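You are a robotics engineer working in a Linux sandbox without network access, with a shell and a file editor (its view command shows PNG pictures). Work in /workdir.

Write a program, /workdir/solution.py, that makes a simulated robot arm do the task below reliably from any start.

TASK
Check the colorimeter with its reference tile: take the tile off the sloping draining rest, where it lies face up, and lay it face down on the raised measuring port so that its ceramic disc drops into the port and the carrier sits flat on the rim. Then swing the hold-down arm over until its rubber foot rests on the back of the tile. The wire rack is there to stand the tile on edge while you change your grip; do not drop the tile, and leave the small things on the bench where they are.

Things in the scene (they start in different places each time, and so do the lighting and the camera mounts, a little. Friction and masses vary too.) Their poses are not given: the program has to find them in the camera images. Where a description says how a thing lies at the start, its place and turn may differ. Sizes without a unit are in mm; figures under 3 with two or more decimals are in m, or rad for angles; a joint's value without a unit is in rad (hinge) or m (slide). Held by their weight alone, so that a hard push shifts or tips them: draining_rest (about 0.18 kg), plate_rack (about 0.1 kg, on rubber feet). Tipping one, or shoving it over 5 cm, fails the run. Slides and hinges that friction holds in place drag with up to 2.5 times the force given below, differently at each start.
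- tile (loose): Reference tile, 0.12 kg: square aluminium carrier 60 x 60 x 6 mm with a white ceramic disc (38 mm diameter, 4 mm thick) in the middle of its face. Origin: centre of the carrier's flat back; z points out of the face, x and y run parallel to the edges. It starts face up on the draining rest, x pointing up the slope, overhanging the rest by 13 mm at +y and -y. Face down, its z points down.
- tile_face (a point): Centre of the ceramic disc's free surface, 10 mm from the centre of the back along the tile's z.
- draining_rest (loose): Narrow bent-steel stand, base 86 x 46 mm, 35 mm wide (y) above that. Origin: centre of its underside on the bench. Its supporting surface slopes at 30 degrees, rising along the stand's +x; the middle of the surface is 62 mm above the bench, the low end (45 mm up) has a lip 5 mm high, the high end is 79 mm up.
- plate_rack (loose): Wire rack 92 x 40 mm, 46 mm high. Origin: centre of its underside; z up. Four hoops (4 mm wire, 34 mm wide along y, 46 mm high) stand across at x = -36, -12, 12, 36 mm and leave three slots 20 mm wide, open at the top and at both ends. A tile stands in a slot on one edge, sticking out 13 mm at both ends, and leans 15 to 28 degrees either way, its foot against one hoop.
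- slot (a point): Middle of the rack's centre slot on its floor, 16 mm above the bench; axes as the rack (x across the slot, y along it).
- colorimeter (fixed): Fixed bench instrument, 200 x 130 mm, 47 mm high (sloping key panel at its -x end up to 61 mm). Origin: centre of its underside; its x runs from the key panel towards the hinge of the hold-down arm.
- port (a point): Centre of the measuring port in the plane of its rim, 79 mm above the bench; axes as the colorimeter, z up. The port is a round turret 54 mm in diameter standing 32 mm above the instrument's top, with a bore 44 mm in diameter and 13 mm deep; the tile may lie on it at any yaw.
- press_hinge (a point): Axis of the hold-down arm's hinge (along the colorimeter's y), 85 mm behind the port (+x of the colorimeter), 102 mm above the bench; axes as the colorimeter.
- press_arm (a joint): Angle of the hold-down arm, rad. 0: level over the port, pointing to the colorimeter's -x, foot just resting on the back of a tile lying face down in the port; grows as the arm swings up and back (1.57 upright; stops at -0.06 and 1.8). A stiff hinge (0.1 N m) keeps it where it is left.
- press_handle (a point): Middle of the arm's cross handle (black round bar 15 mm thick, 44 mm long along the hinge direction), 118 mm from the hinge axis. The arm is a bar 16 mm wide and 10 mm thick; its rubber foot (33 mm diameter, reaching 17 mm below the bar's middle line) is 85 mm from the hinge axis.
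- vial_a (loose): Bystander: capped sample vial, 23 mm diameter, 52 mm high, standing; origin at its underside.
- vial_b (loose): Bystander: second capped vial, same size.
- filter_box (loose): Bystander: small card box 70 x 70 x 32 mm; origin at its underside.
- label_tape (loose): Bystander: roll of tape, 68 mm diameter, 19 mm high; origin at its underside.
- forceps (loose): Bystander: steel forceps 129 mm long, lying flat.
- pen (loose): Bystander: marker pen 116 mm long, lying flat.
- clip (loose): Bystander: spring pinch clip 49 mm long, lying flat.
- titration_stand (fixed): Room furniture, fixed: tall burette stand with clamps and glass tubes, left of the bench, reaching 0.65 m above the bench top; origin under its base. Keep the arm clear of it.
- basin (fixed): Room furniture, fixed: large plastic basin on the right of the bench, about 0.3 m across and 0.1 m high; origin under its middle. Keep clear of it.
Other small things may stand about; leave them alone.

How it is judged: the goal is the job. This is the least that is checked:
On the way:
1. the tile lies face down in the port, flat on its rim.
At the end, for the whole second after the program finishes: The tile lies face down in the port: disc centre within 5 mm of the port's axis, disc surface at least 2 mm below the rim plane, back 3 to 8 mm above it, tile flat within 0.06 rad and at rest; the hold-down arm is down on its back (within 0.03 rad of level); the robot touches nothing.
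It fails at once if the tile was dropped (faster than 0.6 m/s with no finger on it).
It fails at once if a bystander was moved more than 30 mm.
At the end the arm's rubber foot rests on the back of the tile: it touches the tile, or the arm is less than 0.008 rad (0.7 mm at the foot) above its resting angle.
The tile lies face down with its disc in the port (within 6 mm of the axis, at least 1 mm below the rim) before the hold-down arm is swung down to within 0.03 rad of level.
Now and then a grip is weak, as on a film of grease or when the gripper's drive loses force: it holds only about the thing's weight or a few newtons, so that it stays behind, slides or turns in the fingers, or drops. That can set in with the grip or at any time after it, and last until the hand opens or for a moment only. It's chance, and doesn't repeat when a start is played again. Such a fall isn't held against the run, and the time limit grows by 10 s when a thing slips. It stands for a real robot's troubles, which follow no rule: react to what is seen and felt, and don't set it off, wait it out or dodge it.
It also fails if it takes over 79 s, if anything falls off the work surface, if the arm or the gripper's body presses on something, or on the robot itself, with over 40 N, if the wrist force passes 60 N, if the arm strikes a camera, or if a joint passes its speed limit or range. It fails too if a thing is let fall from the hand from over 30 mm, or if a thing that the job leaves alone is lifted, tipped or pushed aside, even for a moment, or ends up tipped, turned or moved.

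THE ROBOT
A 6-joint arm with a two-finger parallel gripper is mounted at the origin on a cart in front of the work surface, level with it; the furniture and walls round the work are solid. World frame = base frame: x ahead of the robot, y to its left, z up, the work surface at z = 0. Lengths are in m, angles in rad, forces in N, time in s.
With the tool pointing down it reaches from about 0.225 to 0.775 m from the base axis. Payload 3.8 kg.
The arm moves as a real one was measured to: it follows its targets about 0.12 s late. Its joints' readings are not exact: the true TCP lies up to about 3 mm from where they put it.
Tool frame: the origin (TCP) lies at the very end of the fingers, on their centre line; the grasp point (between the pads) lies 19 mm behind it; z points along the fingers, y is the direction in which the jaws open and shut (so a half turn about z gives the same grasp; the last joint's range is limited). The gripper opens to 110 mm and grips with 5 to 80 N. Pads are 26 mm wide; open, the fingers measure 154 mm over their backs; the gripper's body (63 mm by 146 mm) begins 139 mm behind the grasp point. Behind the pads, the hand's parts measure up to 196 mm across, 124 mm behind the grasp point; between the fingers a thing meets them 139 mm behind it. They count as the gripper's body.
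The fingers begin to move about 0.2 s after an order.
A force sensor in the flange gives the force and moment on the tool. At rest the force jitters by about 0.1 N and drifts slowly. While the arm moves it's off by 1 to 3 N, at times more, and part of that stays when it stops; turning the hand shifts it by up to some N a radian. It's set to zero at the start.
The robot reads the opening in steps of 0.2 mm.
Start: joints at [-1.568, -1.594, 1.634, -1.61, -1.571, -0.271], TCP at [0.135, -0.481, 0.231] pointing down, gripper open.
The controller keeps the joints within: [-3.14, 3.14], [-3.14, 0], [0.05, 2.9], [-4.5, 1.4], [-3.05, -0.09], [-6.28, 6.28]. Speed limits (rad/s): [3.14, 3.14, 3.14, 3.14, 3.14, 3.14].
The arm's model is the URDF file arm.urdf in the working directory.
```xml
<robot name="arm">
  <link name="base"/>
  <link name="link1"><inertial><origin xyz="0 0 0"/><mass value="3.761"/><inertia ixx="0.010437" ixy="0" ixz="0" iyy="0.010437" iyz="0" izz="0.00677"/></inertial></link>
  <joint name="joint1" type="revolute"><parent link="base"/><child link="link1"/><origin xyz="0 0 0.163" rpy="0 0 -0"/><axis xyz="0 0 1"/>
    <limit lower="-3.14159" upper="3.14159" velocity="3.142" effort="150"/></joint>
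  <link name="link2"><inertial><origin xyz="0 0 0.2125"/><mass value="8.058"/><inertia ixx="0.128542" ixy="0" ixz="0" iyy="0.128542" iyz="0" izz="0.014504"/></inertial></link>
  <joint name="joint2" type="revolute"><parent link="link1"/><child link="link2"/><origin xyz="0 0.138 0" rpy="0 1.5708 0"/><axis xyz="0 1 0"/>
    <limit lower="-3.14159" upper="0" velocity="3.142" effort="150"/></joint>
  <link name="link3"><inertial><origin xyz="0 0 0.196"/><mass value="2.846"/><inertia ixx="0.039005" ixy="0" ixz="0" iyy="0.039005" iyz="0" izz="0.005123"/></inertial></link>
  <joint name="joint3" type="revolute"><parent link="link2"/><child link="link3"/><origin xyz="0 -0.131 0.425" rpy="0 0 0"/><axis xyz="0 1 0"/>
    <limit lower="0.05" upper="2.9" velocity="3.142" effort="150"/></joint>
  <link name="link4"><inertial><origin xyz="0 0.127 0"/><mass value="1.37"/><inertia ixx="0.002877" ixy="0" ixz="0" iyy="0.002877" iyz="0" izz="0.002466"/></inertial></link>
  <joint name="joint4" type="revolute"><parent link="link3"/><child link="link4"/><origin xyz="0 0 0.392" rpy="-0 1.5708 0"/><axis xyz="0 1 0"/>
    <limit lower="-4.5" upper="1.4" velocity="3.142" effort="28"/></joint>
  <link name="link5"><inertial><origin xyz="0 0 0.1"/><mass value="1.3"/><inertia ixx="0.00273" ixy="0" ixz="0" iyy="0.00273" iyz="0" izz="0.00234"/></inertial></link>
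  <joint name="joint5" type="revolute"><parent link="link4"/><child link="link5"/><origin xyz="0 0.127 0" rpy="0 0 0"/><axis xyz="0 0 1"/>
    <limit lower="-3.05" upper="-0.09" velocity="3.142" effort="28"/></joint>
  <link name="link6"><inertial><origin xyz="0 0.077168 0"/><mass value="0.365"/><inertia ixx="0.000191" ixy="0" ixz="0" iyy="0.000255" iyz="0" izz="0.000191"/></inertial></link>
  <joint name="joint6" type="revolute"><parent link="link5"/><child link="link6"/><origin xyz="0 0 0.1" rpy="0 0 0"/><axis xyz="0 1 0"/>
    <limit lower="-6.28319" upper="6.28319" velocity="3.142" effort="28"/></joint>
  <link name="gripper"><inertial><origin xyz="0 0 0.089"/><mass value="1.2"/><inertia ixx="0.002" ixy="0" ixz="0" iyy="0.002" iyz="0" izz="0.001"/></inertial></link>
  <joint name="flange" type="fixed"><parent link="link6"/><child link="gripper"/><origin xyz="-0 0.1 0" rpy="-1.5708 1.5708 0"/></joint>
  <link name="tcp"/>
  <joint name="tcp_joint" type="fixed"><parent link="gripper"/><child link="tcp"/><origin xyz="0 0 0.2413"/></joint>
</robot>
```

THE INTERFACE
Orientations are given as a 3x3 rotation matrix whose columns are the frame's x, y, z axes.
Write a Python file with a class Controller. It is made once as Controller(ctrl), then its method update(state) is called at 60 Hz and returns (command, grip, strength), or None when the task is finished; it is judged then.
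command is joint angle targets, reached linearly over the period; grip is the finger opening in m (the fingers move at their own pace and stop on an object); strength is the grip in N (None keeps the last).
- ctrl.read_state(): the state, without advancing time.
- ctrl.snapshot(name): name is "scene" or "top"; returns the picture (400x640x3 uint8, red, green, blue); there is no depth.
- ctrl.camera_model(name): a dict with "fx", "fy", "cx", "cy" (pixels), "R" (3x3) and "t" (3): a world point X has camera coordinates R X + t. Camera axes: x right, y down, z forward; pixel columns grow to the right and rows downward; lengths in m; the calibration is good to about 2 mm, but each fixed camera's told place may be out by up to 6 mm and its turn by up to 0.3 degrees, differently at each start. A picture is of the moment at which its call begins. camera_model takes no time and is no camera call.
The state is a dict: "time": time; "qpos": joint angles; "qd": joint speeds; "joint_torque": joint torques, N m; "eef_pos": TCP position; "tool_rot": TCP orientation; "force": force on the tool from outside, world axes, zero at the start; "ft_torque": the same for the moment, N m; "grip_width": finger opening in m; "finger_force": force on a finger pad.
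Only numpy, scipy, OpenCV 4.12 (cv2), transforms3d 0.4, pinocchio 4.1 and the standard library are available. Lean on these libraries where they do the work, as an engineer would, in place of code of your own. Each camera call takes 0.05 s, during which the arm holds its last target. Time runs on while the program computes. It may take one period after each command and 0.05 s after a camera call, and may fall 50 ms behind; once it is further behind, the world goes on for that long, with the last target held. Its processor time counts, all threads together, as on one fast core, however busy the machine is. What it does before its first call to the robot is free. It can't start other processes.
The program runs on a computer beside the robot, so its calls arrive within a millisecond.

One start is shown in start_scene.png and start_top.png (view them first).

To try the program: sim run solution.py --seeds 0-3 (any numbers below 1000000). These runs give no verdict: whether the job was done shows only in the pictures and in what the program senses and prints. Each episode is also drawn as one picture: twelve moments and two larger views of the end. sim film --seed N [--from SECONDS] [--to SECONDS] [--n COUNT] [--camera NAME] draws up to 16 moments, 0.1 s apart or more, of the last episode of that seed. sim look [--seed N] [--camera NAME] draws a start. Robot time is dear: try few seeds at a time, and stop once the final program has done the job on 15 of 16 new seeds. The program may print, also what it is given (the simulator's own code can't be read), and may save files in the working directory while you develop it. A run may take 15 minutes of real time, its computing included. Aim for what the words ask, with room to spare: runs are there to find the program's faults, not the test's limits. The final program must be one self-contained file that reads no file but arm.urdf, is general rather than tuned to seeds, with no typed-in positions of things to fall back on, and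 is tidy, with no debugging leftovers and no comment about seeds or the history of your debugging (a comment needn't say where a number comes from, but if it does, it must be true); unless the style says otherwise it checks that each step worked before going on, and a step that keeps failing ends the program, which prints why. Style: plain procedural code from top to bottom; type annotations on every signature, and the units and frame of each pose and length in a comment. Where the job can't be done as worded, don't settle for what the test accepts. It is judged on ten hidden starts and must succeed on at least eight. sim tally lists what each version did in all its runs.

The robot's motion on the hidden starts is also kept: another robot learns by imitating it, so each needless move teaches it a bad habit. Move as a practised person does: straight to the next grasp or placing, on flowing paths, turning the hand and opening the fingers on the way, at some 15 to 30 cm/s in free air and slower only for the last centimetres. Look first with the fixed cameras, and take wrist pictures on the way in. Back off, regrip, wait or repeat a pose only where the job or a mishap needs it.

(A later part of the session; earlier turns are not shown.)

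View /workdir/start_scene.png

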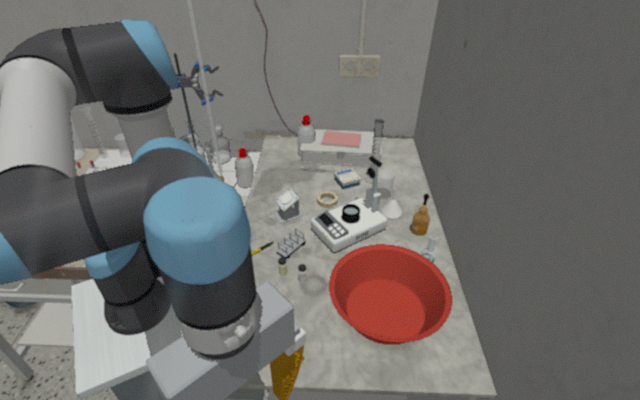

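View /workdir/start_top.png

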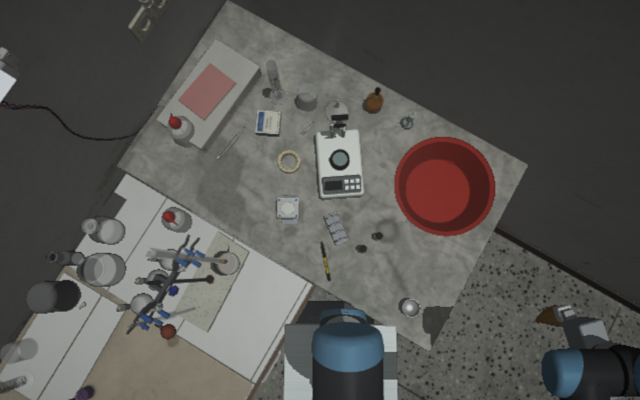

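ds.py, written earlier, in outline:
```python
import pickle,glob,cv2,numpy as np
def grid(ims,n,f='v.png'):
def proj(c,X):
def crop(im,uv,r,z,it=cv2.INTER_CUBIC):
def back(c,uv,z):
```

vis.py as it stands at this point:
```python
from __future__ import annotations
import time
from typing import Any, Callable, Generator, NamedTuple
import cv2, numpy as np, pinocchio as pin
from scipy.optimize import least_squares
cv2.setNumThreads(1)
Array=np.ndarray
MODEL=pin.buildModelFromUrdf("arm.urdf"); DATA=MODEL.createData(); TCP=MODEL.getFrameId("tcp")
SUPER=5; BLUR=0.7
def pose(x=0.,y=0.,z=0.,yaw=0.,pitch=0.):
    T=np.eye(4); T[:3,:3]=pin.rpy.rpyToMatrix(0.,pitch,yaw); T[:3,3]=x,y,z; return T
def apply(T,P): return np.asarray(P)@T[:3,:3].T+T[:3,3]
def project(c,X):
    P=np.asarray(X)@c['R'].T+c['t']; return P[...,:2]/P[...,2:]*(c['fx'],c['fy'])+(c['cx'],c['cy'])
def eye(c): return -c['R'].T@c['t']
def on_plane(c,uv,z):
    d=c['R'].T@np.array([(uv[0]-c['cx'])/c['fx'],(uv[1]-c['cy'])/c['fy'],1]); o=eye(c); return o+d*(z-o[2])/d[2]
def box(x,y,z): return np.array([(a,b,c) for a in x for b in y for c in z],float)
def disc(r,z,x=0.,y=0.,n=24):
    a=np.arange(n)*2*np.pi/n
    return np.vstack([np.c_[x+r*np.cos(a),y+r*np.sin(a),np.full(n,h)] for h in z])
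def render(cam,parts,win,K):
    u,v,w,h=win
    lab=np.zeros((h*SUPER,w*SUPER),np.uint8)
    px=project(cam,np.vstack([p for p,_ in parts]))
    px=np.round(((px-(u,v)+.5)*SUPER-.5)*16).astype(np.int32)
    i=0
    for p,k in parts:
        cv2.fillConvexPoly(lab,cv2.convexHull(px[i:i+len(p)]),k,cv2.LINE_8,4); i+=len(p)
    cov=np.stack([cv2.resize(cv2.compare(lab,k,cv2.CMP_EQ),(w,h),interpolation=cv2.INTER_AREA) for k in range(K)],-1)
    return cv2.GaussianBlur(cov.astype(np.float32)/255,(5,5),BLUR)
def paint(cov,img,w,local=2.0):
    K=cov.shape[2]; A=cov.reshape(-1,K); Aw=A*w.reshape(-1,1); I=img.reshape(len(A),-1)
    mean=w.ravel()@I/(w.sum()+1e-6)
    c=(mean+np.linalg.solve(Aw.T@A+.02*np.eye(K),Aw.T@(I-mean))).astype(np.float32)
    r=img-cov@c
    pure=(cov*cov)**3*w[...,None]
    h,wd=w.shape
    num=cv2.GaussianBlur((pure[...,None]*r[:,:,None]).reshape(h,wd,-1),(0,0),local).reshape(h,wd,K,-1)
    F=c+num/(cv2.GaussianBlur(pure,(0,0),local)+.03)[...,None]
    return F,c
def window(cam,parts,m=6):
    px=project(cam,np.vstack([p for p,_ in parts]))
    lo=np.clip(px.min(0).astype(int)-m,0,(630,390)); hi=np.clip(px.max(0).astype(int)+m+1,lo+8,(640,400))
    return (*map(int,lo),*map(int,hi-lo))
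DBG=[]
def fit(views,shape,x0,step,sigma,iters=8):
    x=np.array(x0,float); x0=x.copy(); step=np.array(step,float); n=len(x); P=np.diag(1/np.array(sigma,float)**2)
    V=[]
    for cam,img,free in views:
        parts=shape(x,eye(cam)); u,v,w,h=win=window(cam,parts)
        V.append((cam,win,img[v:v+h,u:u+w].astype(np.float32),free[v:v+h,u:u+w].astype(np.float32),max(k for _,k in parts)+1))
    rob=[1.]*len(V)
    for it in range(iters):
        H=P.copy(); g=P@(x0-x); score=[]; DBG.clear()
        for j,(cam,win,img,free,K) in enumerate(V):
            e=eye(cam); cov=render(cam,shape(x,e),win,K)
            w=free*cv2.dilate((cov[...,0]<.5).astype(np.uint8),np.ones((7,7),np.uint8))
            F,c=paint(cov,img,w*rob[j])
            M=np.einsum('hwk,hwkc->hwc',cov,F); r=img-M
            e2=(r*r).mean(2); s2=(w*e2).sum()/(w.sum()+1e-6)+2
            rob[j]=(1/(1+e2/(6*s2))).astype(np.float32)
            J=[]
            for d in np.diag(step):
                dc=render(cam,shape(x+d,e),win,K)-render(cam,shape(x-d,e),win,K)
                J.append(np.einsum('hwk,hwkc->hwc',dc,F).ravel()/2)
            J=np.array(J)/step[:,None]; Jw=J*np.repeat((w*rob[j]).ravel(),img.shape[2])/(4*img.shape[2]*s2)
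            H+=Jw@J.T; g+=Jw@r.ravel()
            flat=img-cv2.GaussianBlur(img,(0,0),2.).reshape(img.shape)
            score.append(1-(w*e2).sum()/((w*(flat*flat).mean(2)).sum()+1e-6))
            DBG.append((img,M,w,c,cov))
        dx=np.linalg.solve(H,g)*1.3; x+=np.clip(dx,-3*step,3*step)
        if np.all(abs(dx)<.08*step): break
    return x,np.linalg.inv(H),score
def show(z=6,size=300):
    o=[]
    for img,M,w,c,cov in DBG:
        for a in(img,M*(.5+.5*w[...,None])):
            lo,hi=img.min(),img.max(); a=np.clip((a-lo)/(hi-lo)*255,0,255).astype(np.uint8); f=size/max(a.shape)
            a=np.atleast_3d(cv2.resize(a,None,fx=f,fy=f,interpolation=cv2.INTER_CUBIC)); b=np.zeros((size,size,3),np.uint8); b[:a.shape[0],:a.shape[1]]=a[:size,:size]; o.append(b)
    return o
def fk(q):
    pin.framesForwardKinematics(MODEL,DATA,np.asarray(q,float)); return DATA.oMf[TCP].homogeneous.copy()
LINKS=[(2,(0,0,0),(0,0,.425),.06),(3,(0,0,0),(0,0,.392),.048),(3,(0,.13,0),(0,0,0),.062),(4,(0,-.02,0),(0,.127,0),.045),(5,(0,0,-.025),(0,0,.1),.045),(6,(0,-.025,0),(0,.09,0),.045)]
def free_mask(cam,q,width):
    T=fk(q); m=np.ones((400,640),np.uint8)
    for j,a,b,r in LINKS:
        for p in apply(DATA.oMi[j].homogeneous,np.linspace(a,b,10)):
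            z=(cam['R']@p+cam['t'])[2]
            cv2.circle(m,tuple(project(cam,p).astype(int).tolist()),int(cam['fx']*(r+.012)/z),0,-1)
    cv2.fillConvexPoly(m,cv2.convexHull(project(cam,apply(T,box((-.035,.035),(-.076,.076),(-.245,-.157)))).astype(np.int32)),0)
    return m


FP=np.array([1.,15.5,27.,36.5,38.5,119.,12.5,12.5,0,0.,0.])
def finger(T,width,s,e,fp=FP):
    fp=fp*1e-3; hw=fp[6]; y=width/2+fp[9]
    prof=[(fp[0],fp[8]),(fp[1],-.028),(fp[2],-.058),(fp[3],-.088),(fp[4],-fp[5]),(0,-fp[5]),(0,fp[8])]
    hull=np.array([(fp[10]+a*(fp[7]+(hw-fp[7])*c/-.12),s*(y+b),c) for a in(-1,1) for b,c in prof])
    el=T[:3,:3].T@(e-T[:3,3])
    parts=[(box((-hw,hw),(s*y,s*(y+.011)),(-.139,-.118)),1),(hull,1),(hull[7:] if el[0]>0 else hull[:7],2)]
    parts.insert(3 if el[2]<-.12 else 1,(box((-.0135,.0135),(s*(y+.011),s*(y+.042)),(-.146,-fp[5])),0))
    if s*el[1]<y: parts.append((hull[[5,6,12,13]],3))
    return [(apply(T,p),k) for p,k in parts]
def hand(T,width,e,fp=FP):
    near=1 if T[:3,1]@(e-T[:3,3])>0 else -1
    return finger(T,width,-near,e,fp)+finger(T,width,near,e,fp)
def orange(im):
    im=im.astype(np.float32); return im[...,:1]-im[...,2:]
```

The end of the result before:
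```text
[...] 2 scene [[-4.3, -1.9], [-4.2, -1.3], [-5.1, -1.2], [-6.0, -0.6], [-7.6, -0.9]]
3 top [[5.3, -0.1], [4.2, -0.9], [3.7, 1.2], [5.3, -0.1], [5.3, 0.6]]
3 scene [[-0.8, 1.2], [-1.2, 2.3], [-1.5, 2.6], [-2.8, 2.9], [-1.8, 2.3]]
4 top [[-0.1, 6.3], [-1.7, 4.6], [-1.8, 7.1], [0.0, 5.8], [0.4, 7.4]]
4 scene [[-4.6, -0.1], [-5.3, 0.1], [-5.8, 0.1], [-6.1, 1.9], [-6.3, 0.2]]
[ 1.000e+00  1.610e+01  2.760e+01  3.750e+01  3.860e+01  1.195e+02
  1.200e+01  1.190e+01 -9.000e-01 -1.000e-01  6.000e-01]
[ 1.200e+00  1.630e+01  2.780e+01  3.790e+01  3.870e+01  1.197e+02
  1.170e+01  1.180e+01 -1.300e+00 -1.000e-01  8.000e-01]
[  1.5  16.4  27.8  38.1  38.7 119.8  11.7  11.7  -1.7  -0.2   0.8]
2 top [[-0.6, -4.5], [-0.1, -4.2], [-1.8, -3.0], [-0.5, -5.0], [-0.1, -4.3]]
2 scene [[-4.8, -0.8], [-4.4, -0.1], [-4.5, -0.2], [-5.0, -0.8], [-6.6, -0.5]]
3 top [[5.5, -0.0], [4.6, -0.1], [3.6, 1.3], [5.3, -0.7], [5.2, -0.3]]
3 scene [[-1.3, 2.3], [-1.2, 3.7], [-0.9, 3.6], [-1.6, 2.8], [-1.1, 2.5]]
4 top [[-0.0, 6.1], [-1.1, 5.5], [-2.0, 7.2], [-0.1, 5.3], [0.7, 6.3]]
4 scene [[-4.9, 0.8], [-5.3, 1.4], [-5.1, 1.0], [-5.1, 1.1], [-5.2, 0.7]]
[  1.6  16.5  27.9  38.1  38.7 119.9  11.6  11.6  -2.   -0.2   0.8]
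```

```bash
cd /workdir; sed -i 's/^FP=.*/FP=np.array([1.4,16.3,27.8,38,38.7,119.8,11.9,11.9,-1.5,0,0.])/' vis.py; cat >> vis.py <<'E'
SCREW=.0235
def tile_parts(T,e,k0=0,sc=SCREW):
    el=T[:3,:3].T@(e-T[:3,3]); s=(-.03,.03)
    body=(box(s,s,(0,.006)),k0+1); side=(disc(.019,(.006,.01)),k0+4)
    if el[2]>.003:
        parts=[body,(box(s,s,(.006,)),k0+2)]+[(disc(.0022,(.0065,),a,b,8),k0+3) for a in(-sc,sc) for b in(-sc,sc)]+[side,(disc(.019,(.01,)),k0+5)]
    else: parts=[side,body,(box(s,s,(0,)),k0+2)]
    return [(apply(T,p),k) for p,k in parts]
def tile_on_rest(x,y,yaw): return pose(x,y,.062,yaw,-np.pi/6)
def rest_parts(x,y,yaw,e):
    R=pose(x,y,0,yaw)
    walls=np.vstack([box((-.031,),(-.0175,.0175),(.003,.044)),box((.03,),(-.0175,.0175),(.003,.078))])
    return [(apply(R,box((-.043,.043),(-.023,.023),(0,.003))),6),(apply(R,walls),7)]+tile_parts(tile_on_rest(x,y,yaw),e)
def rack_parts(T,e,rp=(16.,10.,38.,14.,4.,15.)):
    top,bot,fx,fy,fr,hy=np.array(rp)*1e-3
    parts=[(disc(fr,(0,bot),a,b,8),1) for a in(-fx,fx) for b in(-fy,fy)]
    parts+=[(box((-.046,.046),(-.02,.02),(bot,top)),2),(box((-.046,.046),(-.02,.02),(top,)),3)]
    for x in(-.036,-.012,.012,.036):
        parts+=[(disc(.0018,(top,.044),x,y,6),4) for y in(-hy,hy)]
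    for x in(-.036,-.012,.012,.036):
        w=disc(.0018,(-hy,hy),x,.044,6)[:,[0,2,1]]
        parts+=[(w,4),(box((x-.001,x+.001),(-hy,hy),(.0455,)),5)]
    return [(apply(T,p),k) for p,k in parts]
def port_parts(T,e,gz=.073):
    c=T[:3,3]; d=e-c; sh=d[:2]/d[2]*(.079-gz)
    lid=disc(.022,(0,)); gl=disc(.022,(0,),*sh)
    _,lens=cv2.intersectConvexConvex(lid[:,:2].astype(np.float32)*1e3,gl[:,:2].astype(np.float32)*1e3); lens=lens.reshape(-1,2)*1e-3
    return [(disc(.027,(-.032,0))+c,1),(disc(.027,(0,))+c,2),(np.c_[lens,0*lens[:,0]]+c,3)]
def arm_frame(P,a): return P@pose(.085,0,.023,0,a)
def arm_parts(P,a,e):
    A=arm_frame(P,a)
    return [(apply(A,p),k) for p,k in[(box((-.118,0),(-.008,.008),(-.005,.005)),1),(disc(.0165,(-.017,-.009),-.085),2),(disc(.0075,(-.022,.022),-.118,0,12)[:,[0,2,1]],2)]]
E
cat > t2.py <<'E'
from vis import *
from ds import DS,grid,TILE,RACK,PORT
import sys
what=sys.argv[1]; ims=[]; PP=[]
def cost(view,parts):
    cam,img,free=view; u,v,w,h=win=window(cam,parts); cov=render(cam,parts,win,max(k for _,k in parts)+1); I=img[v:v+h,u:u+w].astype(np.float32)
    wt=free[v:v+h,u:u+w]*cv2.dilate((cov[...,0]<.5).astype(np.uint8),np.ones((7,7),np.uint8)).astype(np.float32)
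    F,c=paint(cov,I,wt); r=I-np.einsum('hwk,hwkc->hwc',cov,F); return (wt*(r*r).mean(2)).sum()/wt.sum()
for k,d in DS.items():
    V={n:(d[n+'_cam'],d[n],free_mask(d[n+'_cam'],(d.get('st') or d['top_st'])['qpos'],.11)) for n in('top','scene')}
    cam=d['scene_cam']
    def per(shape,x0,step,sig):
        x,C,s=fit([V[n]],shape,x0,step,sig,12); return x,C,s
    n='top'; xp,C,s=per(lambda x,e:port_parts(pose(x[0],x[1],.079),e,x[2]),np.r_[PORT[k][:2],.073],[.001]*3,[.005,.005,.0001]); a=show(size=220)
    n='scene'; xs=min([xp+(i,j,0) for i in np.arange(-.015,.016,.005) for j in np.arange(-.015,.016,.005)],key=lambda x:cost(V[n],port_parts(pose(x[0],x[1],.079),eye(cam))))
    xs,C,s2=per(lambda x,e:port_parts(pose(x[0],x[1],.079),e,x[2]),xs,[.001]*3,[.005,.005,.003]); off=np.r_[xs[:2]-xp[:2],0]
    if what=='port': print(k,xp.round(4),(off*1e3).round(1),xs[2].round(4),np.round(s+s2,2)); ims+=a+show(size=220); continue
    if what=='tile': sh=lambda x,e:rest_parts(*x,e); P=TILE[k]; ex=[]; z=.07
    else: sh=lambda x,e:rack_parts(pose(x[0],x[1],0,x[2]),e,x[3:]); P=RACK[k]; ex=[16,10,38,14,4,15]; z=.02
    if what=='tile': P=P+(.004,.001,0)
    n='top'; x0=min([np.r_[P[:2],a,ex] for a in np.arange(-.8,1.2,.1)],key=lambda x:cost(V[n],sh(x,eye(V[n][0]))))
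    st=[.001,.001,.03]+[1]*len(ex)
    x,C,s=per(sh,x0,st,[.005,.005,.2]+[.01]*len(ex)); ims+=show(size=220)
    n='scene'; x2,C2,s2=per(sh,x+np.r_[off,[0]*len(ex)],st,[.005,.005,.2]+[2]*len(ex)); ims+=show(size=220)
    print(k,x[:2].round(4),np.degrees(x[2]).round(1),((x2[:2]-x[:2]-off[:2])*1e3).round(1),np.degrees(x2[2]-x[2]).round(1),np.round(s+s2,2),x2[3:].round(1))
grid(ims,8,what+'.png')
E
export OMP_NUM_THREADS=1; for w in port tile rack; do python t2.py $w > $w.txt & done; wait; cat port.txt tile.txt rack.txt
```

View /workdir/rack.png

View /workdir/tile.png

```text
0 [ 0.5599 -0.0596  0.073 ] [-1.6  0.3  0. ] 0.0696 [0.88 0.85]
1 [0.5854 0.0399 0.073 ] [ 8.4 -7.9  0. ] 0.0682 [0.84 0.66]
2 [0.5542 0.0389 0.073 ] [-7.3  1.5  0. ] 0.07 [0.86 0.64]
3 [ 0.5904 -0.0482  0.073 ] [-0.1  3.7  0. ] 0.0778 [0.93 0.51]
4 [0.5286 0.0067 0.073 ] [ 2.9 -0.9  0. ] 0.0677 [0.94 0.73]
5 [0.463  0.0378 0.073 ] [ 2.1 -2.2  0. ] 0.0682 [0.94 0.57]
6 [0.6063 0.0669 0.073 ] [3.6 6.  0. ] 0.0684 [0.9  0.72]
7 [0.5558 0.0201 0.073 ] [-3.8 -2.4  0. ] 0.0679 [0.95 0.63]
8 [ 0.5101 -0.0074  0.073 ] [ 7.  -0.6  0. ] 0.0685 [0.95 0.76]
9 [ 0.466  -0.0246  0.073 ] [-8.3  2.2  0. ] 0.0702 [0.85 0.73]
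10 [ 0.5916 -0.0292  0.073 ] [6.7 2.9 0. ] 0.0683 [0.91 0.79]
11 [ 0.6101 -0.0239  0.073 ] [ 0.6 -5.6  0. ] 0.0697 [0.89 0.7 ]
12 [ 0.5911 -0.0582  0.073 ] [ 1.4 -8.4  0. ] 0.0676 [0.92 0.64]
13 [ 0.5993 -0.0678  0.073 ] [-4.4 -2.   0. ] 0.0689 [0.92 0.68]
14 [ 0.5964 -0.0193  0.073 ] [ 2.2 -1.1  0. ] 0.0679 [0.87 0.81]
15 [0.5025 0.0047 0.073 ] [ 3.  -6.4  0. ] 0.0679 [0.9  0.64]
0 [0.5137 0.366 ] -59.0 [-7.  -6.3] 18.4 [-0.06  0.18] []
1 [0.5441 0.2867] 12.7 [-3.1  4. ] 6.7 [0.23 0.35] []
2 [0.5209 0.2966] 21.1 [-0.9  1.1] 2.0 [0.2  0.17] []
3 [0.548  0.2485] 49.7 [-2.8 -3.5] -19.6 [-0.19 -0.24] []
4 [0.6294 0.2729] -12.1 [-3.3  1.8] -3.8 [0.29 0.09] []
5 [0.4926 0.3375] 15.7 [-5.9 -1.3] 1.8 [0.43 0.58] []
6 [0.4997 0.3602] 1.8 [-2.6  0.9] 5.3 [0.27 0.13] []
7 [0.4736 0.2361] 24.6 [ 0. -0.] 0.0 [0.26 0.82] []
8 [0.5955 0.2975] -53.7 [ -0.9 -10. ] 7.2 [ 0.1  -0.25] []
9 [0.4872 0.1815] 42.4 [-0.7  8.5] 1.9 [0.36 0.39] []
10 [0.596 0.243] -7.2 [-0.6  4.6] 0.8 [0.38 0.45] []
11 [0.4495 0.1624] -24.5 [ 0.9 -1.1] 1.2 [0.35 0.61] []
12 [0.4675 0.2224] 66.1 [-4.2  0.8] -6.5 [ 0.05 -0.47] []
13 [0.6465 0.2524] -16.8 [-2.1  0.4] -1.3 [0.12 0.06] []
14 [0.4931 0.1917] 20.8 [-1.2  2.3] -0.3 [0.2 0.5] []
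15 [0.5817 0.213 ] -20.7 [2.1 4.2] -6.0 [0.22 0.24] []
0 [0.4575 0.1451] -53.4 [-4.8 -1.2] -4.6 [-0.08 -0.39] [15.4 10.8 37.8 14.   3.8 13.8]
1 [0.4025 0.1931] 12.2 [1.1 2.3] -0.1 [0.25 0.84] [15.  11.8 35.2 11.4  7.2 14.8]
2 [0.5118 0.1859] 18.7 [-1.4 -8.6] -8.1 [-0.15 -0.01] [12.7 12.3 37.7 13.6  3.9 13.8]
3 [0.4865 0.0669] 51.7 [-2.4  1.2] -5.6 [-0.19 -0.2 ] [15.7 10.9 37.9 13.9  3.7 16.4]
4 [0.5296 0.1704] -19.4 [-3.3 -2. ] -0.2 [0.5 0.8] [18.2  7.2 33.6 11.8  4.7 13.9]
5 [0.4704 0.205 ] -44.7 [0.5 1.3] -12.9 [-0.13 -0.2 ] [16.6 10.2 37.9 13.9  3.7 15.4]
6 [0.4578 0.1907] 55.1 [ 3.4 -1. ] -5.3 [-0.11 -0.31] [17.3  9.9 38.1 13.9  4.1 13.3]
7 [0.4922 0.1582] 26.9 [ 0.1 -2.7] 2.7 [0.29 0.8 ] [15.8  8.2 37.4 14.8  5.2 15.8]
8 [0.439  0.1436] -10.9 [ 0. -0.] 0.0 [0.58 1.  ] [16. 10. 38. 14.  4. 15.]
9 [0.6047 0.1878] -42.6 [-1.2 -1.9] -16.8 [-0.05  0.13] [17.5  7.  38.2 13.4  3.3 11.5]
10 [0.438  0.1854] -29.4 [ 0. -0.] 0.0 [-0.03  1.  ] [16. 10. 38. 14.  4. 15.]
11 [0.5593 0.1133] 73.6 [-0.1 -2. ] -5.9 [-0.11 -0.37] [16.3  9.4 37.8 13.9  3.9 13.2]
12 [0.5784 0.2092] -6.2 [-1.8 -1.1] 0.7 [0.53 0.81] [15.5  5.5 34.5 12.4  6.3 14. ]
13 [0.5597 0.159 ] 67.7 [-0.3 -3.1] 2.9 [-0.1  -0.27] [15.6 10.2 38.  14.   3.9 12.4]
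14 [0.5648 0.1072] -45.7 [-2.  11.3] -11.4 [-0.   -0.26] [14.  12.7 37.4 13.6  2.4 15.6]
15 [0.4438 0.1435] -38.7 [ 0. -0.] 0.0 [-0.21  1.  ] [16. 10. 38. 14.  4. 15.]
```

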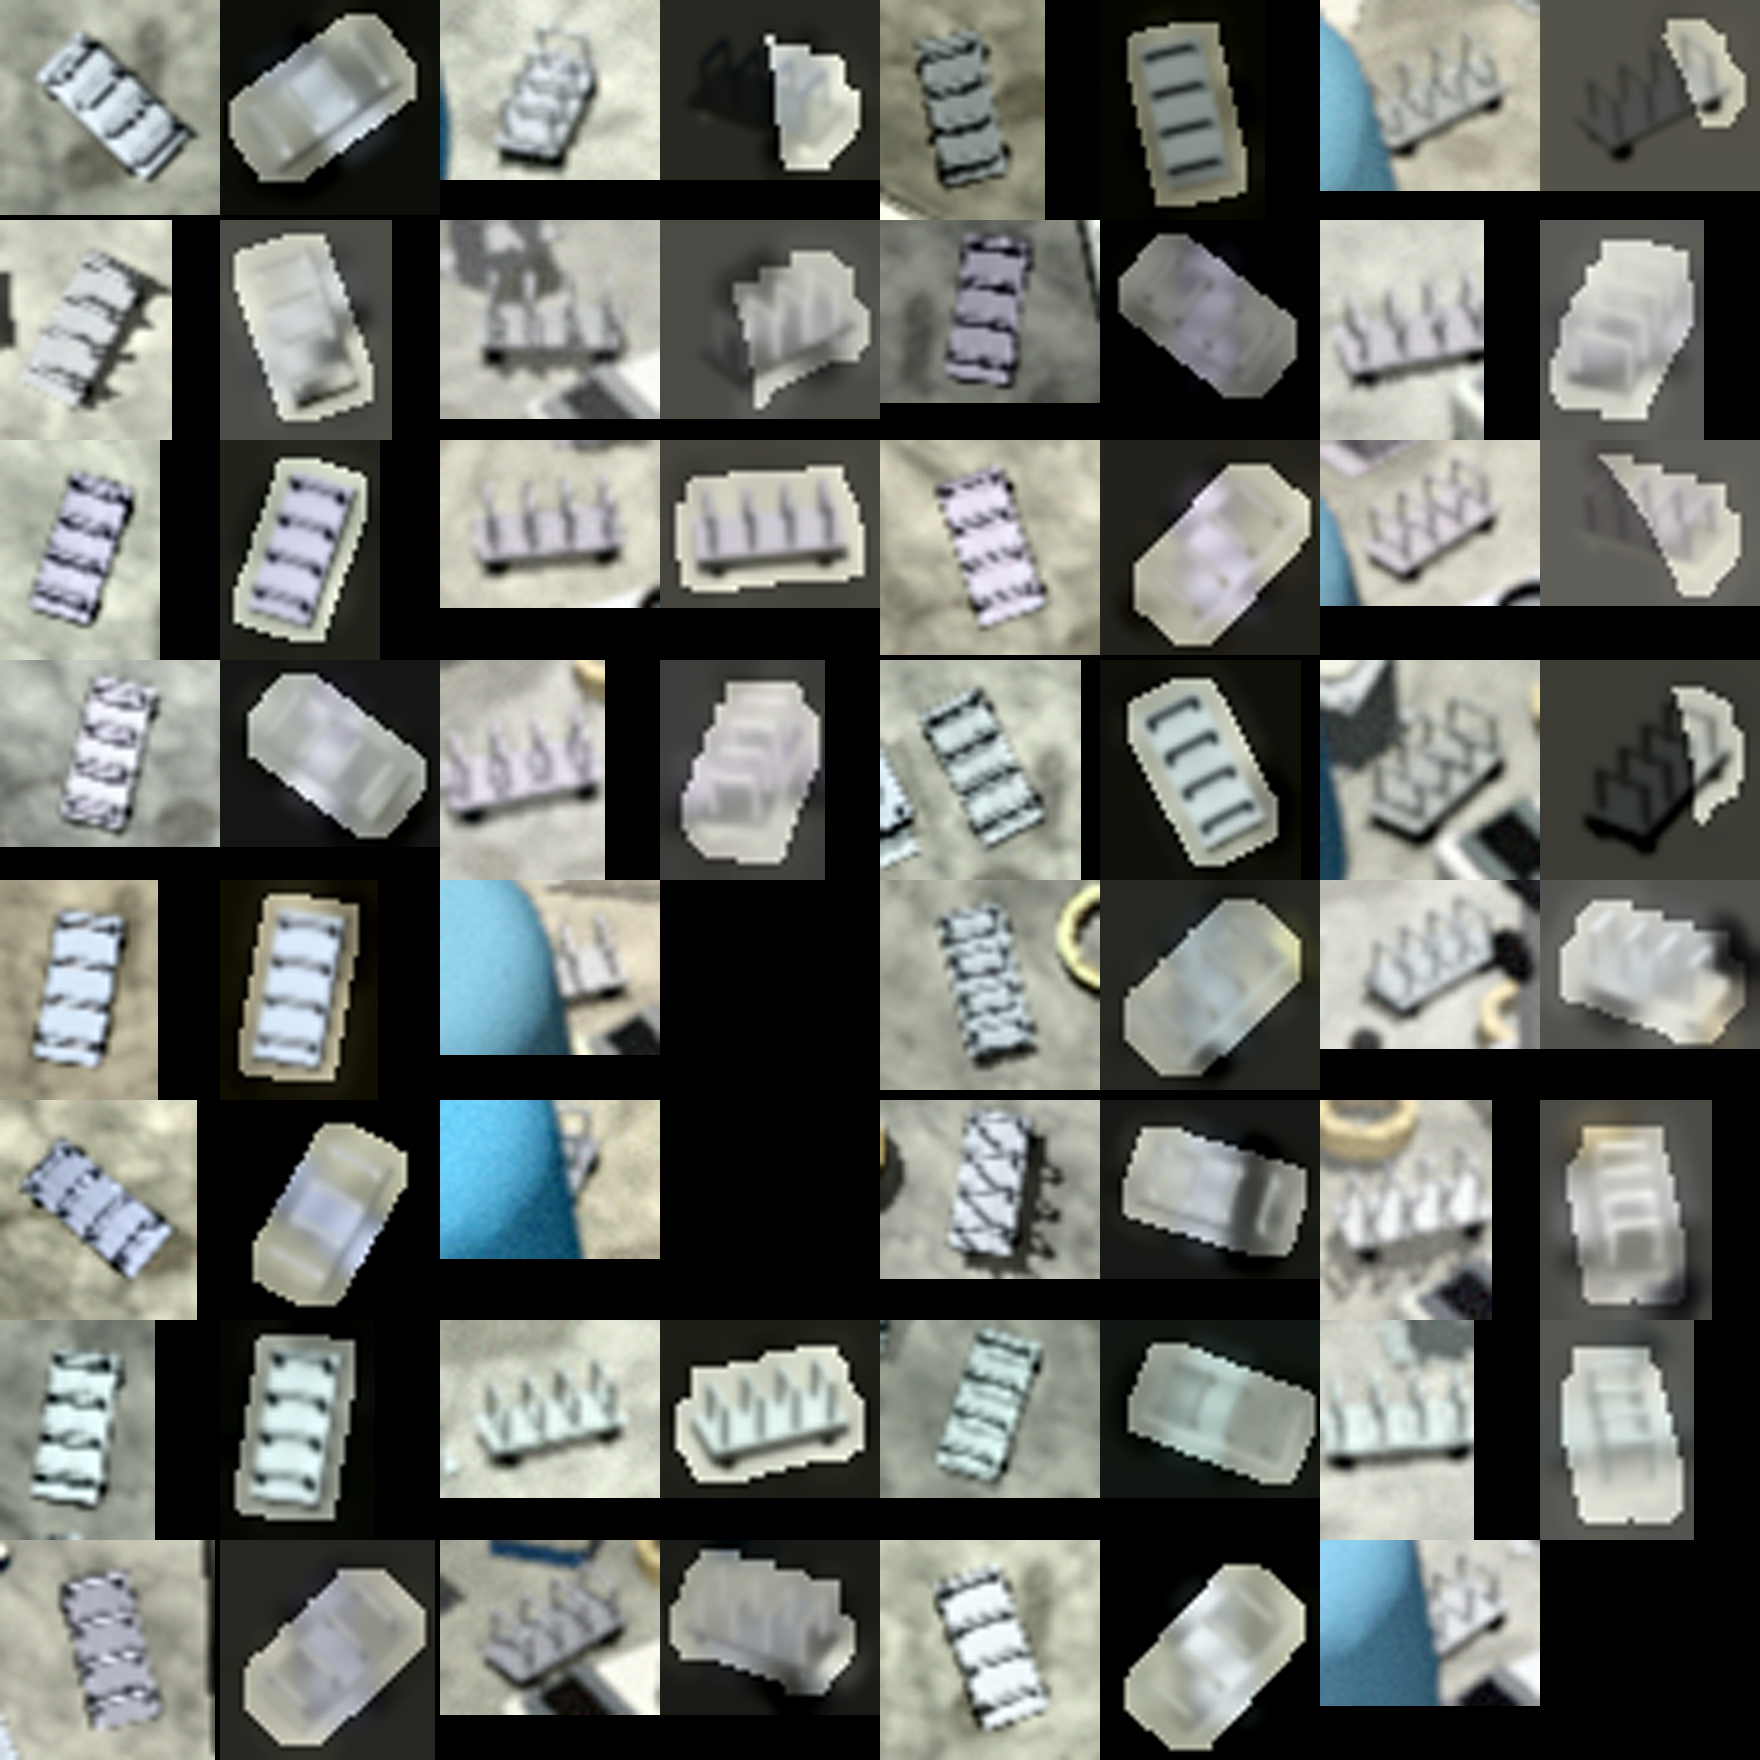

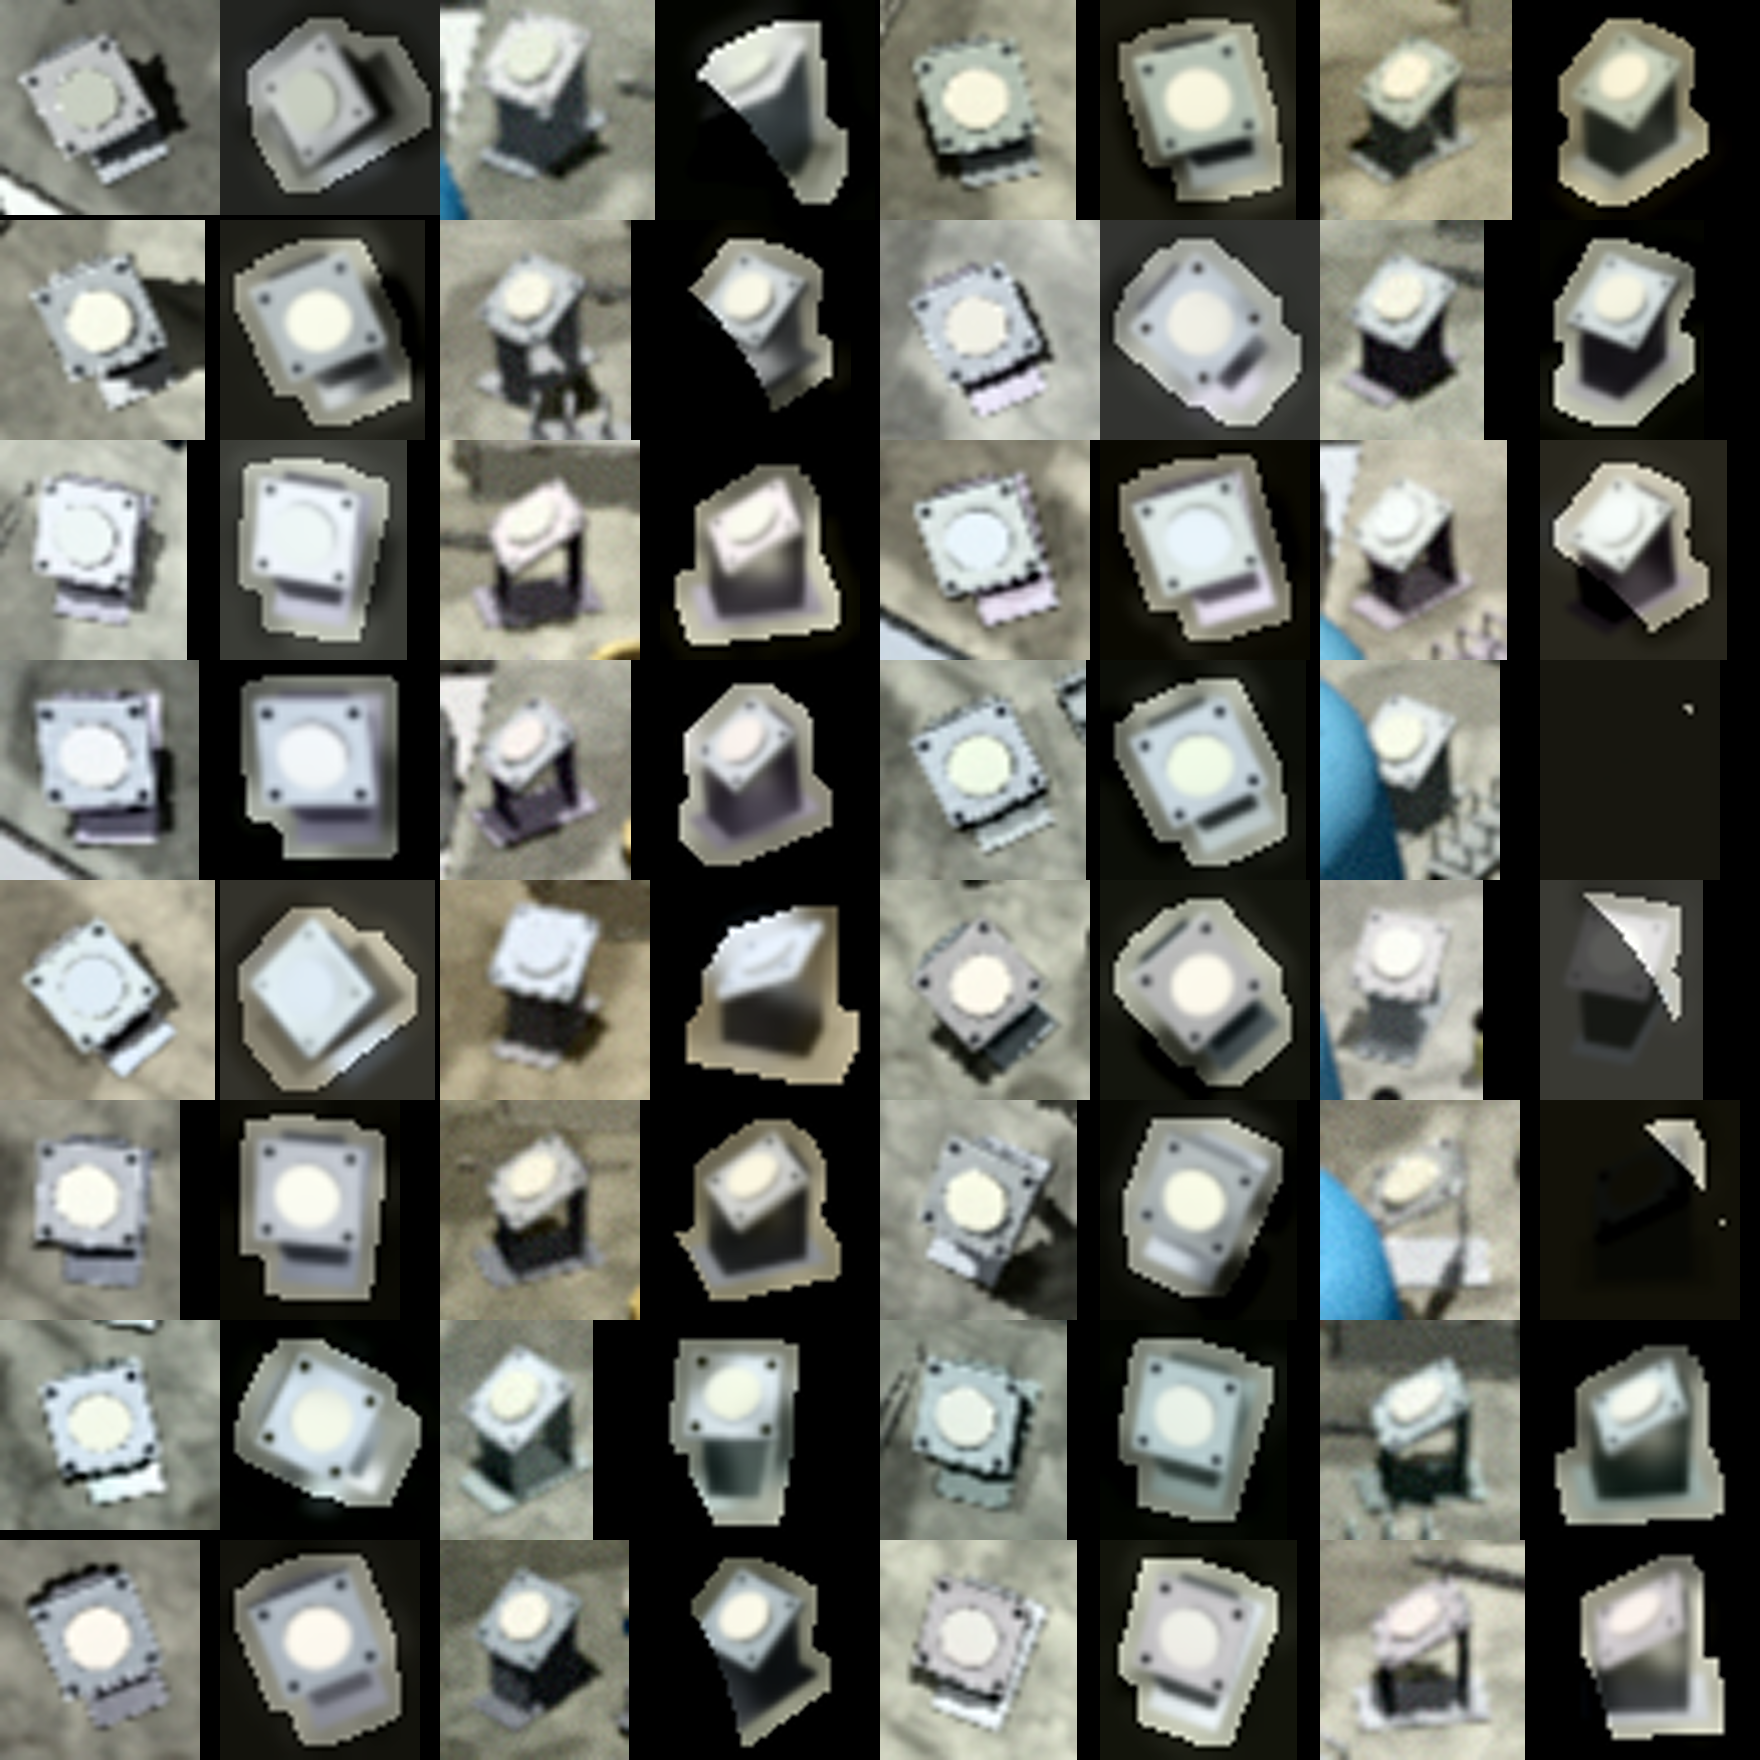

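```bash
cd /workdir; python - <<'E'
s=open('vis.py').read()
s=s.replace("(5,5),BLUR)","(5,5),cam['blur'])").replace("(r+.012)","(r+.004)").replace("(5,(0,0,-.025),(0,0,.1),.045),(6,(0,-.025,0),(0,.09,0),.045)","(5,(0,0,-.025),(0,0,.1),.043),(6,(0,-.025,0),(0,.09,0),.043)")
s=s.replace("def tile_on_rest(x,y,yaw): return pose(x,y,.062,yaw,-np.pi/6)","def tile_on_rest(x,y,yaw,s=0): return pose(x,y,.062,yaw,-np.pi/6)@pose(s)")
s=s.replace("def rest_parts(x,y,yaw,e):","def rest_parts(x,y,yaw,e,s=0,sc=SCREW):").replace("tile_on_rest(x,y,yaw),e)","tile_on_rest(x,y,yaw,s),e,0,sc)")
s+='''
CELL=.002; GX=np.arange(.2,.8,CELL); GY=np.arange(-.5,.6,CELL)
def rectify(cam,img,z):
    K=np.array([[cam['fx'],0,cam['cx']],[0,cam['fy'],cam['cy']],[0,0,1]]); R=cam['R']
    H=K@np.c_[R[:,0]*CELL,R[:,1]*CELL,R@(GX[0],GY[0],z)+cam['t']]
    return cv2.warpPerspective(img,H,(len(GX),len(GY)),flags=cv2.INTER_LINEAR|cv2.WARP_INVERSE_MAP)
def shifted(m,p):
    return cv2.warpAffine(m,np.float32([[1,0,-round(p[0]/CELL)],[0,1,-round(p[1]/CELL)]]),m.shape[::-1],flags=cv2.INTER_NEAREST)
def peaks(scores,n,allowed):
    best=np.full(allowed.shape,-1,np.float32); yaw=np.zeros_like(best)
    for a,s in scores:
        up=s>best; best[up]=s[up]; yaw[up]=a
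    best*=allowed; out=[]
    for _ in range(n):
        _,v,_,(i,j)=cv2.minMaxLoc(best); out.append((np.array([GX[i],GY[j],yaw[j,i]]),v)); cv2.circle(best,(i,j),6,0,-1)
    return out
def log_grey(img): return np.log(img.mean(2,dtype=np.float32)+10)
def ncc(m,t):
    r=t.shape[0]//2; return np.pad(cv2.matchTemplate(m,t,cv2.TM_CCOEFF_NORMED),r)
def stencil(r,yaw):
    y,x=np.mgrid[-r:r+1,-r:r+1]*CELL; c,s=np.cos(yaw),np.sin(yaw); return c*x+s*y,c*y-s*x
def reach():
    r=np.hypot(*np.meshgrid(GX,GY)); return ((r>.225)&(r<.775)).astype(np.float32)
def find_port(cam,img):
    r=np.hypot(*stencil(18,0)); t=(1-((r>.021)&(r<.028))*1.-.5*(r<=.021)).astype(np.float32)
    return peaks([(0,ncc(rectify(cam,img.mean(2,dtype=np.float32),.075),cv2.GaussianBlur(t,(0,0),1)))],2,reach())
def find_tile(cam,img,allowed):
    g=log_grey(img); k=np.eye(5,dtype=np.uint8); k[[0,4],[0,4]]=0; h=np.zeros((5,5),np.uint8); h[2]=1
    dots=np.min([cv2.morphologyEx(g,cv2.MORPH_BLACKHAT,e) for e in(np.eye(5,dtype=np.uint8),np.eye(5,dtype=np.uint8)[::-1].copy(),h,h.T.copy())],0)
    dots=np.sqrt(np.clip(cv2.dilate(dots,np.ones((3,3),np.uint8))*.5+dots*.5,0,.12))
    P=box((-SCREW,SCREW),(-SCREW,SCREW),(.0065,)); Z=apply(tile_on_rest(0,0,0),P)[:,2]; maps=[rectify(cam,dots,z) for z in Z]
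    rough=rectify(cam,cv2.GaussianBlur(np.sqrt(cv2.morphologyEx(g,cv2.MORPH_GRADIENT,np.ones((3,3),np.uint8))),(0,0),2),.071)
    def score(a):
        s=[shifted(m,p) for m,p in zip(maps,apply(tile_on_rest(0,0,a),P))]
        return (sum(s)/4+np.minimum.reduce(s))/2-.7*rough
    return peaks(((a,score(a)) for a in np.radians(np.arange(-180,180,5))),4,allowed)
def find_rack(cam,img,allowed):
    g=log_grey(img); d=rectify(cam,np.sqrt(np.clip(cv2.morphologyEx(g,cv2.MORPH_BLACKHAT,np.ones((5,5),np.uint8)),0,.3)),.03)
    def t(a):
        x,y=stencil(28,a); return (np.exp(-((abs(abs(x)-.024)-.012)/.005)**2)*(abs(y)<.019)+.25*((abs(x)<.047)&(abs(y)<.021))).astype(np.float32)
    return peaks(((a,ncc(d,t(a))) for a in np.radians(np.arange(-90,90,6))),4,allowed)
'''
open('vis.py','w').write(s)
E
cat >> ds.py <<'E'
for d in DS.values():
    for m in [d]+d.get('more',[]): m['top_cam']['blur']=.55; m['scene_cam']['blur']=.8
E
cat > t3.py <<'E'
from vis import *
from ds import DS,grid,TILE,RACK,PORT
for k,d in DS.items():
    c=d['top_cam'];im=d['top'];t0=time.time()
    p=find_port(c,im); al=reach(); t1=time.time()
    t=find_tile(c,im,al);t2=time.time(); r=find_rack(c,im,al);t3=time.time()
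    f=lambda L,G:' '.join(f"{'*' if np.hypot(*(x[:2]-G[:2]))<.012 else '('+str(x[:2].round(2))+')'}{v:.2f}@{np.degrees(x[2]):.0f}" for x,v in L)
    print(k,f(p,PORT[k]),'\n   T',f(t,TILE[k]),'\n   R',f(r,RACK[k]))
print(t1-t0,t2-t1,t3-t2)
E
OMP_NUM_THREADS=1 python t3.py
```

```text
0 *0.91@0 ([ 0.49 -0.03])0.66@0 
   T *0.24@30 ([0.43 0.4 ])0.19@-130 ([0.31 0.31])0.18@-30 ([0.3  0.42])0.18@145 
   R *0.64@48 ([ 0.74 -0.2 ])0.48@-48 ([0.47 0.15])0.45@48 ([ 0.73 -0.18])0.45@-60
1 *0.87@0 ([0.76 0.12])0.71@0 
   T *0.23@10 ([0.3  0.31])0.18@-170 ([0.29 0.43])0.17@145 ([ 0.57 -0.  ])0.15@175 
   R *0.65@12 ([0.71 0.04])0.51@0 ([0.43 0.2 ])0.50@6 ([0.51 0.  ])0.50@-6
2 *0.84@0 ([0.48 0.06])0.64@0 
   T *0.26@115 ([0.31 0.31])0.21@-170 ([0.6  0.04])0.20@100 ([0.43 0.4 ])0.20@-125 
   R ([0.51 0.17])0.66@-30 ([0.5  0.16])0.53@-24 ([0.53 0.16])0.51@-30 ([0.48 0.18])0.47@-24
3 *0.94@0 ([ 0.52 -0.04])0.57@0 
   T *0.27@20 ([ 0.55 -0.01])0.23@115 ([0.31 0.3 ])0.23@-165 ([ 0.57 -0.09])0.21@90 
   R *0.58@-6 ([ 0.7  -0.04])0.52@-30 ([ 0.74 -0.2 ])0.49@-48 ([ 0.73 -0.18])0.49@-66
4 *0.94@0 ([ 0.76 -0.09])0.67@0 
   T *0.26@85 ([0.42 0.4 ])0.23@-125 ([0.57 0.01])0.23@90 ([0.62 0.29])0.21@145 
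   R *0.71@-18 ([0.5  0.17])0.53@-18 ([0.52 0.15])0.51@-30 ([ 0.72 -0.17])0.49@-72
5 *0.97@0 ([0.55 0.19])0.63@0 
   T ([0.51 0.05])0.27@100 ([0.42 0.4 ])0.26@-115 *0.25@115 ([0.52 0.  ])0.23@10 
   R *0.58@18 ([0.45 0.21])0.53@18 ([ 0.73 -0.17])0.52@-66 ([ 0.74 -0.2 ])0.50@-66
6 *0.88@0 ([0.55 0.18])0.64@0 
   T *0.26@100 ([0.42 0.4 ])0.19@-125 ([0.31 0.3 ])0.18@-165 ([0.36 0.29])0.18@60 
   R *0.54@-12 ([0.73 0.08])0.54@12 ([0.71 0.08])0.53@6 ([ 0.72 -0.18])0.49@-60
7 *0.94@0 ([0.48 0.04])0.66@0 
   T *0.27@25 ([0.6  0.03])0.24@100 ([0.31 0.31])0.22@-170 ([0.43 0.4 ])0.18@50 
   R *0.60@24 ([0.68 0.02])0.54@0 ([ 0.73 -0.17])0.50@-60 ([ 0.74 -0.2 ])0.49@-48
8 *0.94@0 ([0.44 0.02])0.60@0 
   T *0.28@40 ([0.42 0.39])0.25@-125 ([0.75 0.02])0.21@115 ([0.23 0.46])0.19@-155 
   R *0.54@-12 ([ 0.63 -0.02])0.51@-6 ([ 0.61 -0.01])0.50@-6 ([ 0.74 -0.2 ])0.50@-48
9 *0.86@0 ([0.76 0.09])0.67@0 
   T *0.25@40 ([0.23 0.46])0.23@-135 ([0.24 0.47])0.22@30 ([ 0.5  -0.06])0.21@-85 
   R ([ 0.56 -0.02])0.58@0 ([ 0.53 -0.02])0.56@6 *0.55@12 ([ 0.58 -0.02])0.51@0
10 *0.92@0 ([ 0.52 -0.02])0.62@0 
   T *0.26@90 ([0.42 0.4 ])0.21@-115 ([0.3  0.42])0.19@140 ([0.55 0.01])0.17@30 
   R *0.53@48 ([ 0.71 -0.02])0.51@-42 ([ 0.74 -0.19])0.50@-66 ([ 0.73 -0.17])0.50@-66
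11 *0.76@0 ([ 0.76 -0.1 ])0.64@0 
   T *0.26@70 ([0.41 0.4 ])0.22@-115 ([0.3  0.31])0.19@-165 ([0.4  0.37])0.19@60 
   R ([0.55 0.11])0.53@-12 ([ 0.54 -0.07])0.49@6 ([0.54 0.1 ])0.49@-30 ([ 0.71 -0.02])0.47@0
12 *0.92@0 ([ 0.52 -0.03])0.64@0 
   T *0.27@10 ([0.42 0.4 ])0.24@-125 ([ 0.59 -0.06])0.22@165 ([0.31 0.31])0.20@-165 
   R *0.59@-6 ([0.6  0.21])0.50@-6 ([ 0.71 -0.07])0.49@-12 *0.49@-12
13 *0.91@0 ([ 0.53 -0.04])0.64@0 
   T *0.26@80 ([0.37 0.3 ])0.17@-115 ([0.31 0.31])0.17@-20 ([0.32 0.3 ])0.16@-60 
   R *0.62@-18 ([ 0.52 -0.11])0.52@0 ([ 0.73 -0.17])0.51@-66 ([ 0.74 -0.2 ])0.50@-48
14 *0.93@0 ([0.52 0.  ])0.62@0 
   T *0.27@20 ([0.42 0.41])0.26@-115 ([0.3  0.31])0.20@-15 ([0.36 0.3 ])0.19@65 
   R ([ 0.52 -0.06])0.51@6 *0.49@12 ([ 0.71 -0.03])0.45@-12 ([0.66 0.24])0.45@36
15 *0.93@0 ([0.43 0.02])0.60@0 
   T *0.26@-20 ([0.42 0.4 ])0.23@-125 ([ 0.51 -0.04])0.21@10 ([ 0.56 -0.03])0.20@10 
   R *0.58@18 ([ 0.73 -0.17])0.48@-66 ([0.43 0.14])0.47@24 ([ 0.74 -0.19])0.46@-66
0.016664981842041016 0.23406362533569336 0.14485788345336914
```

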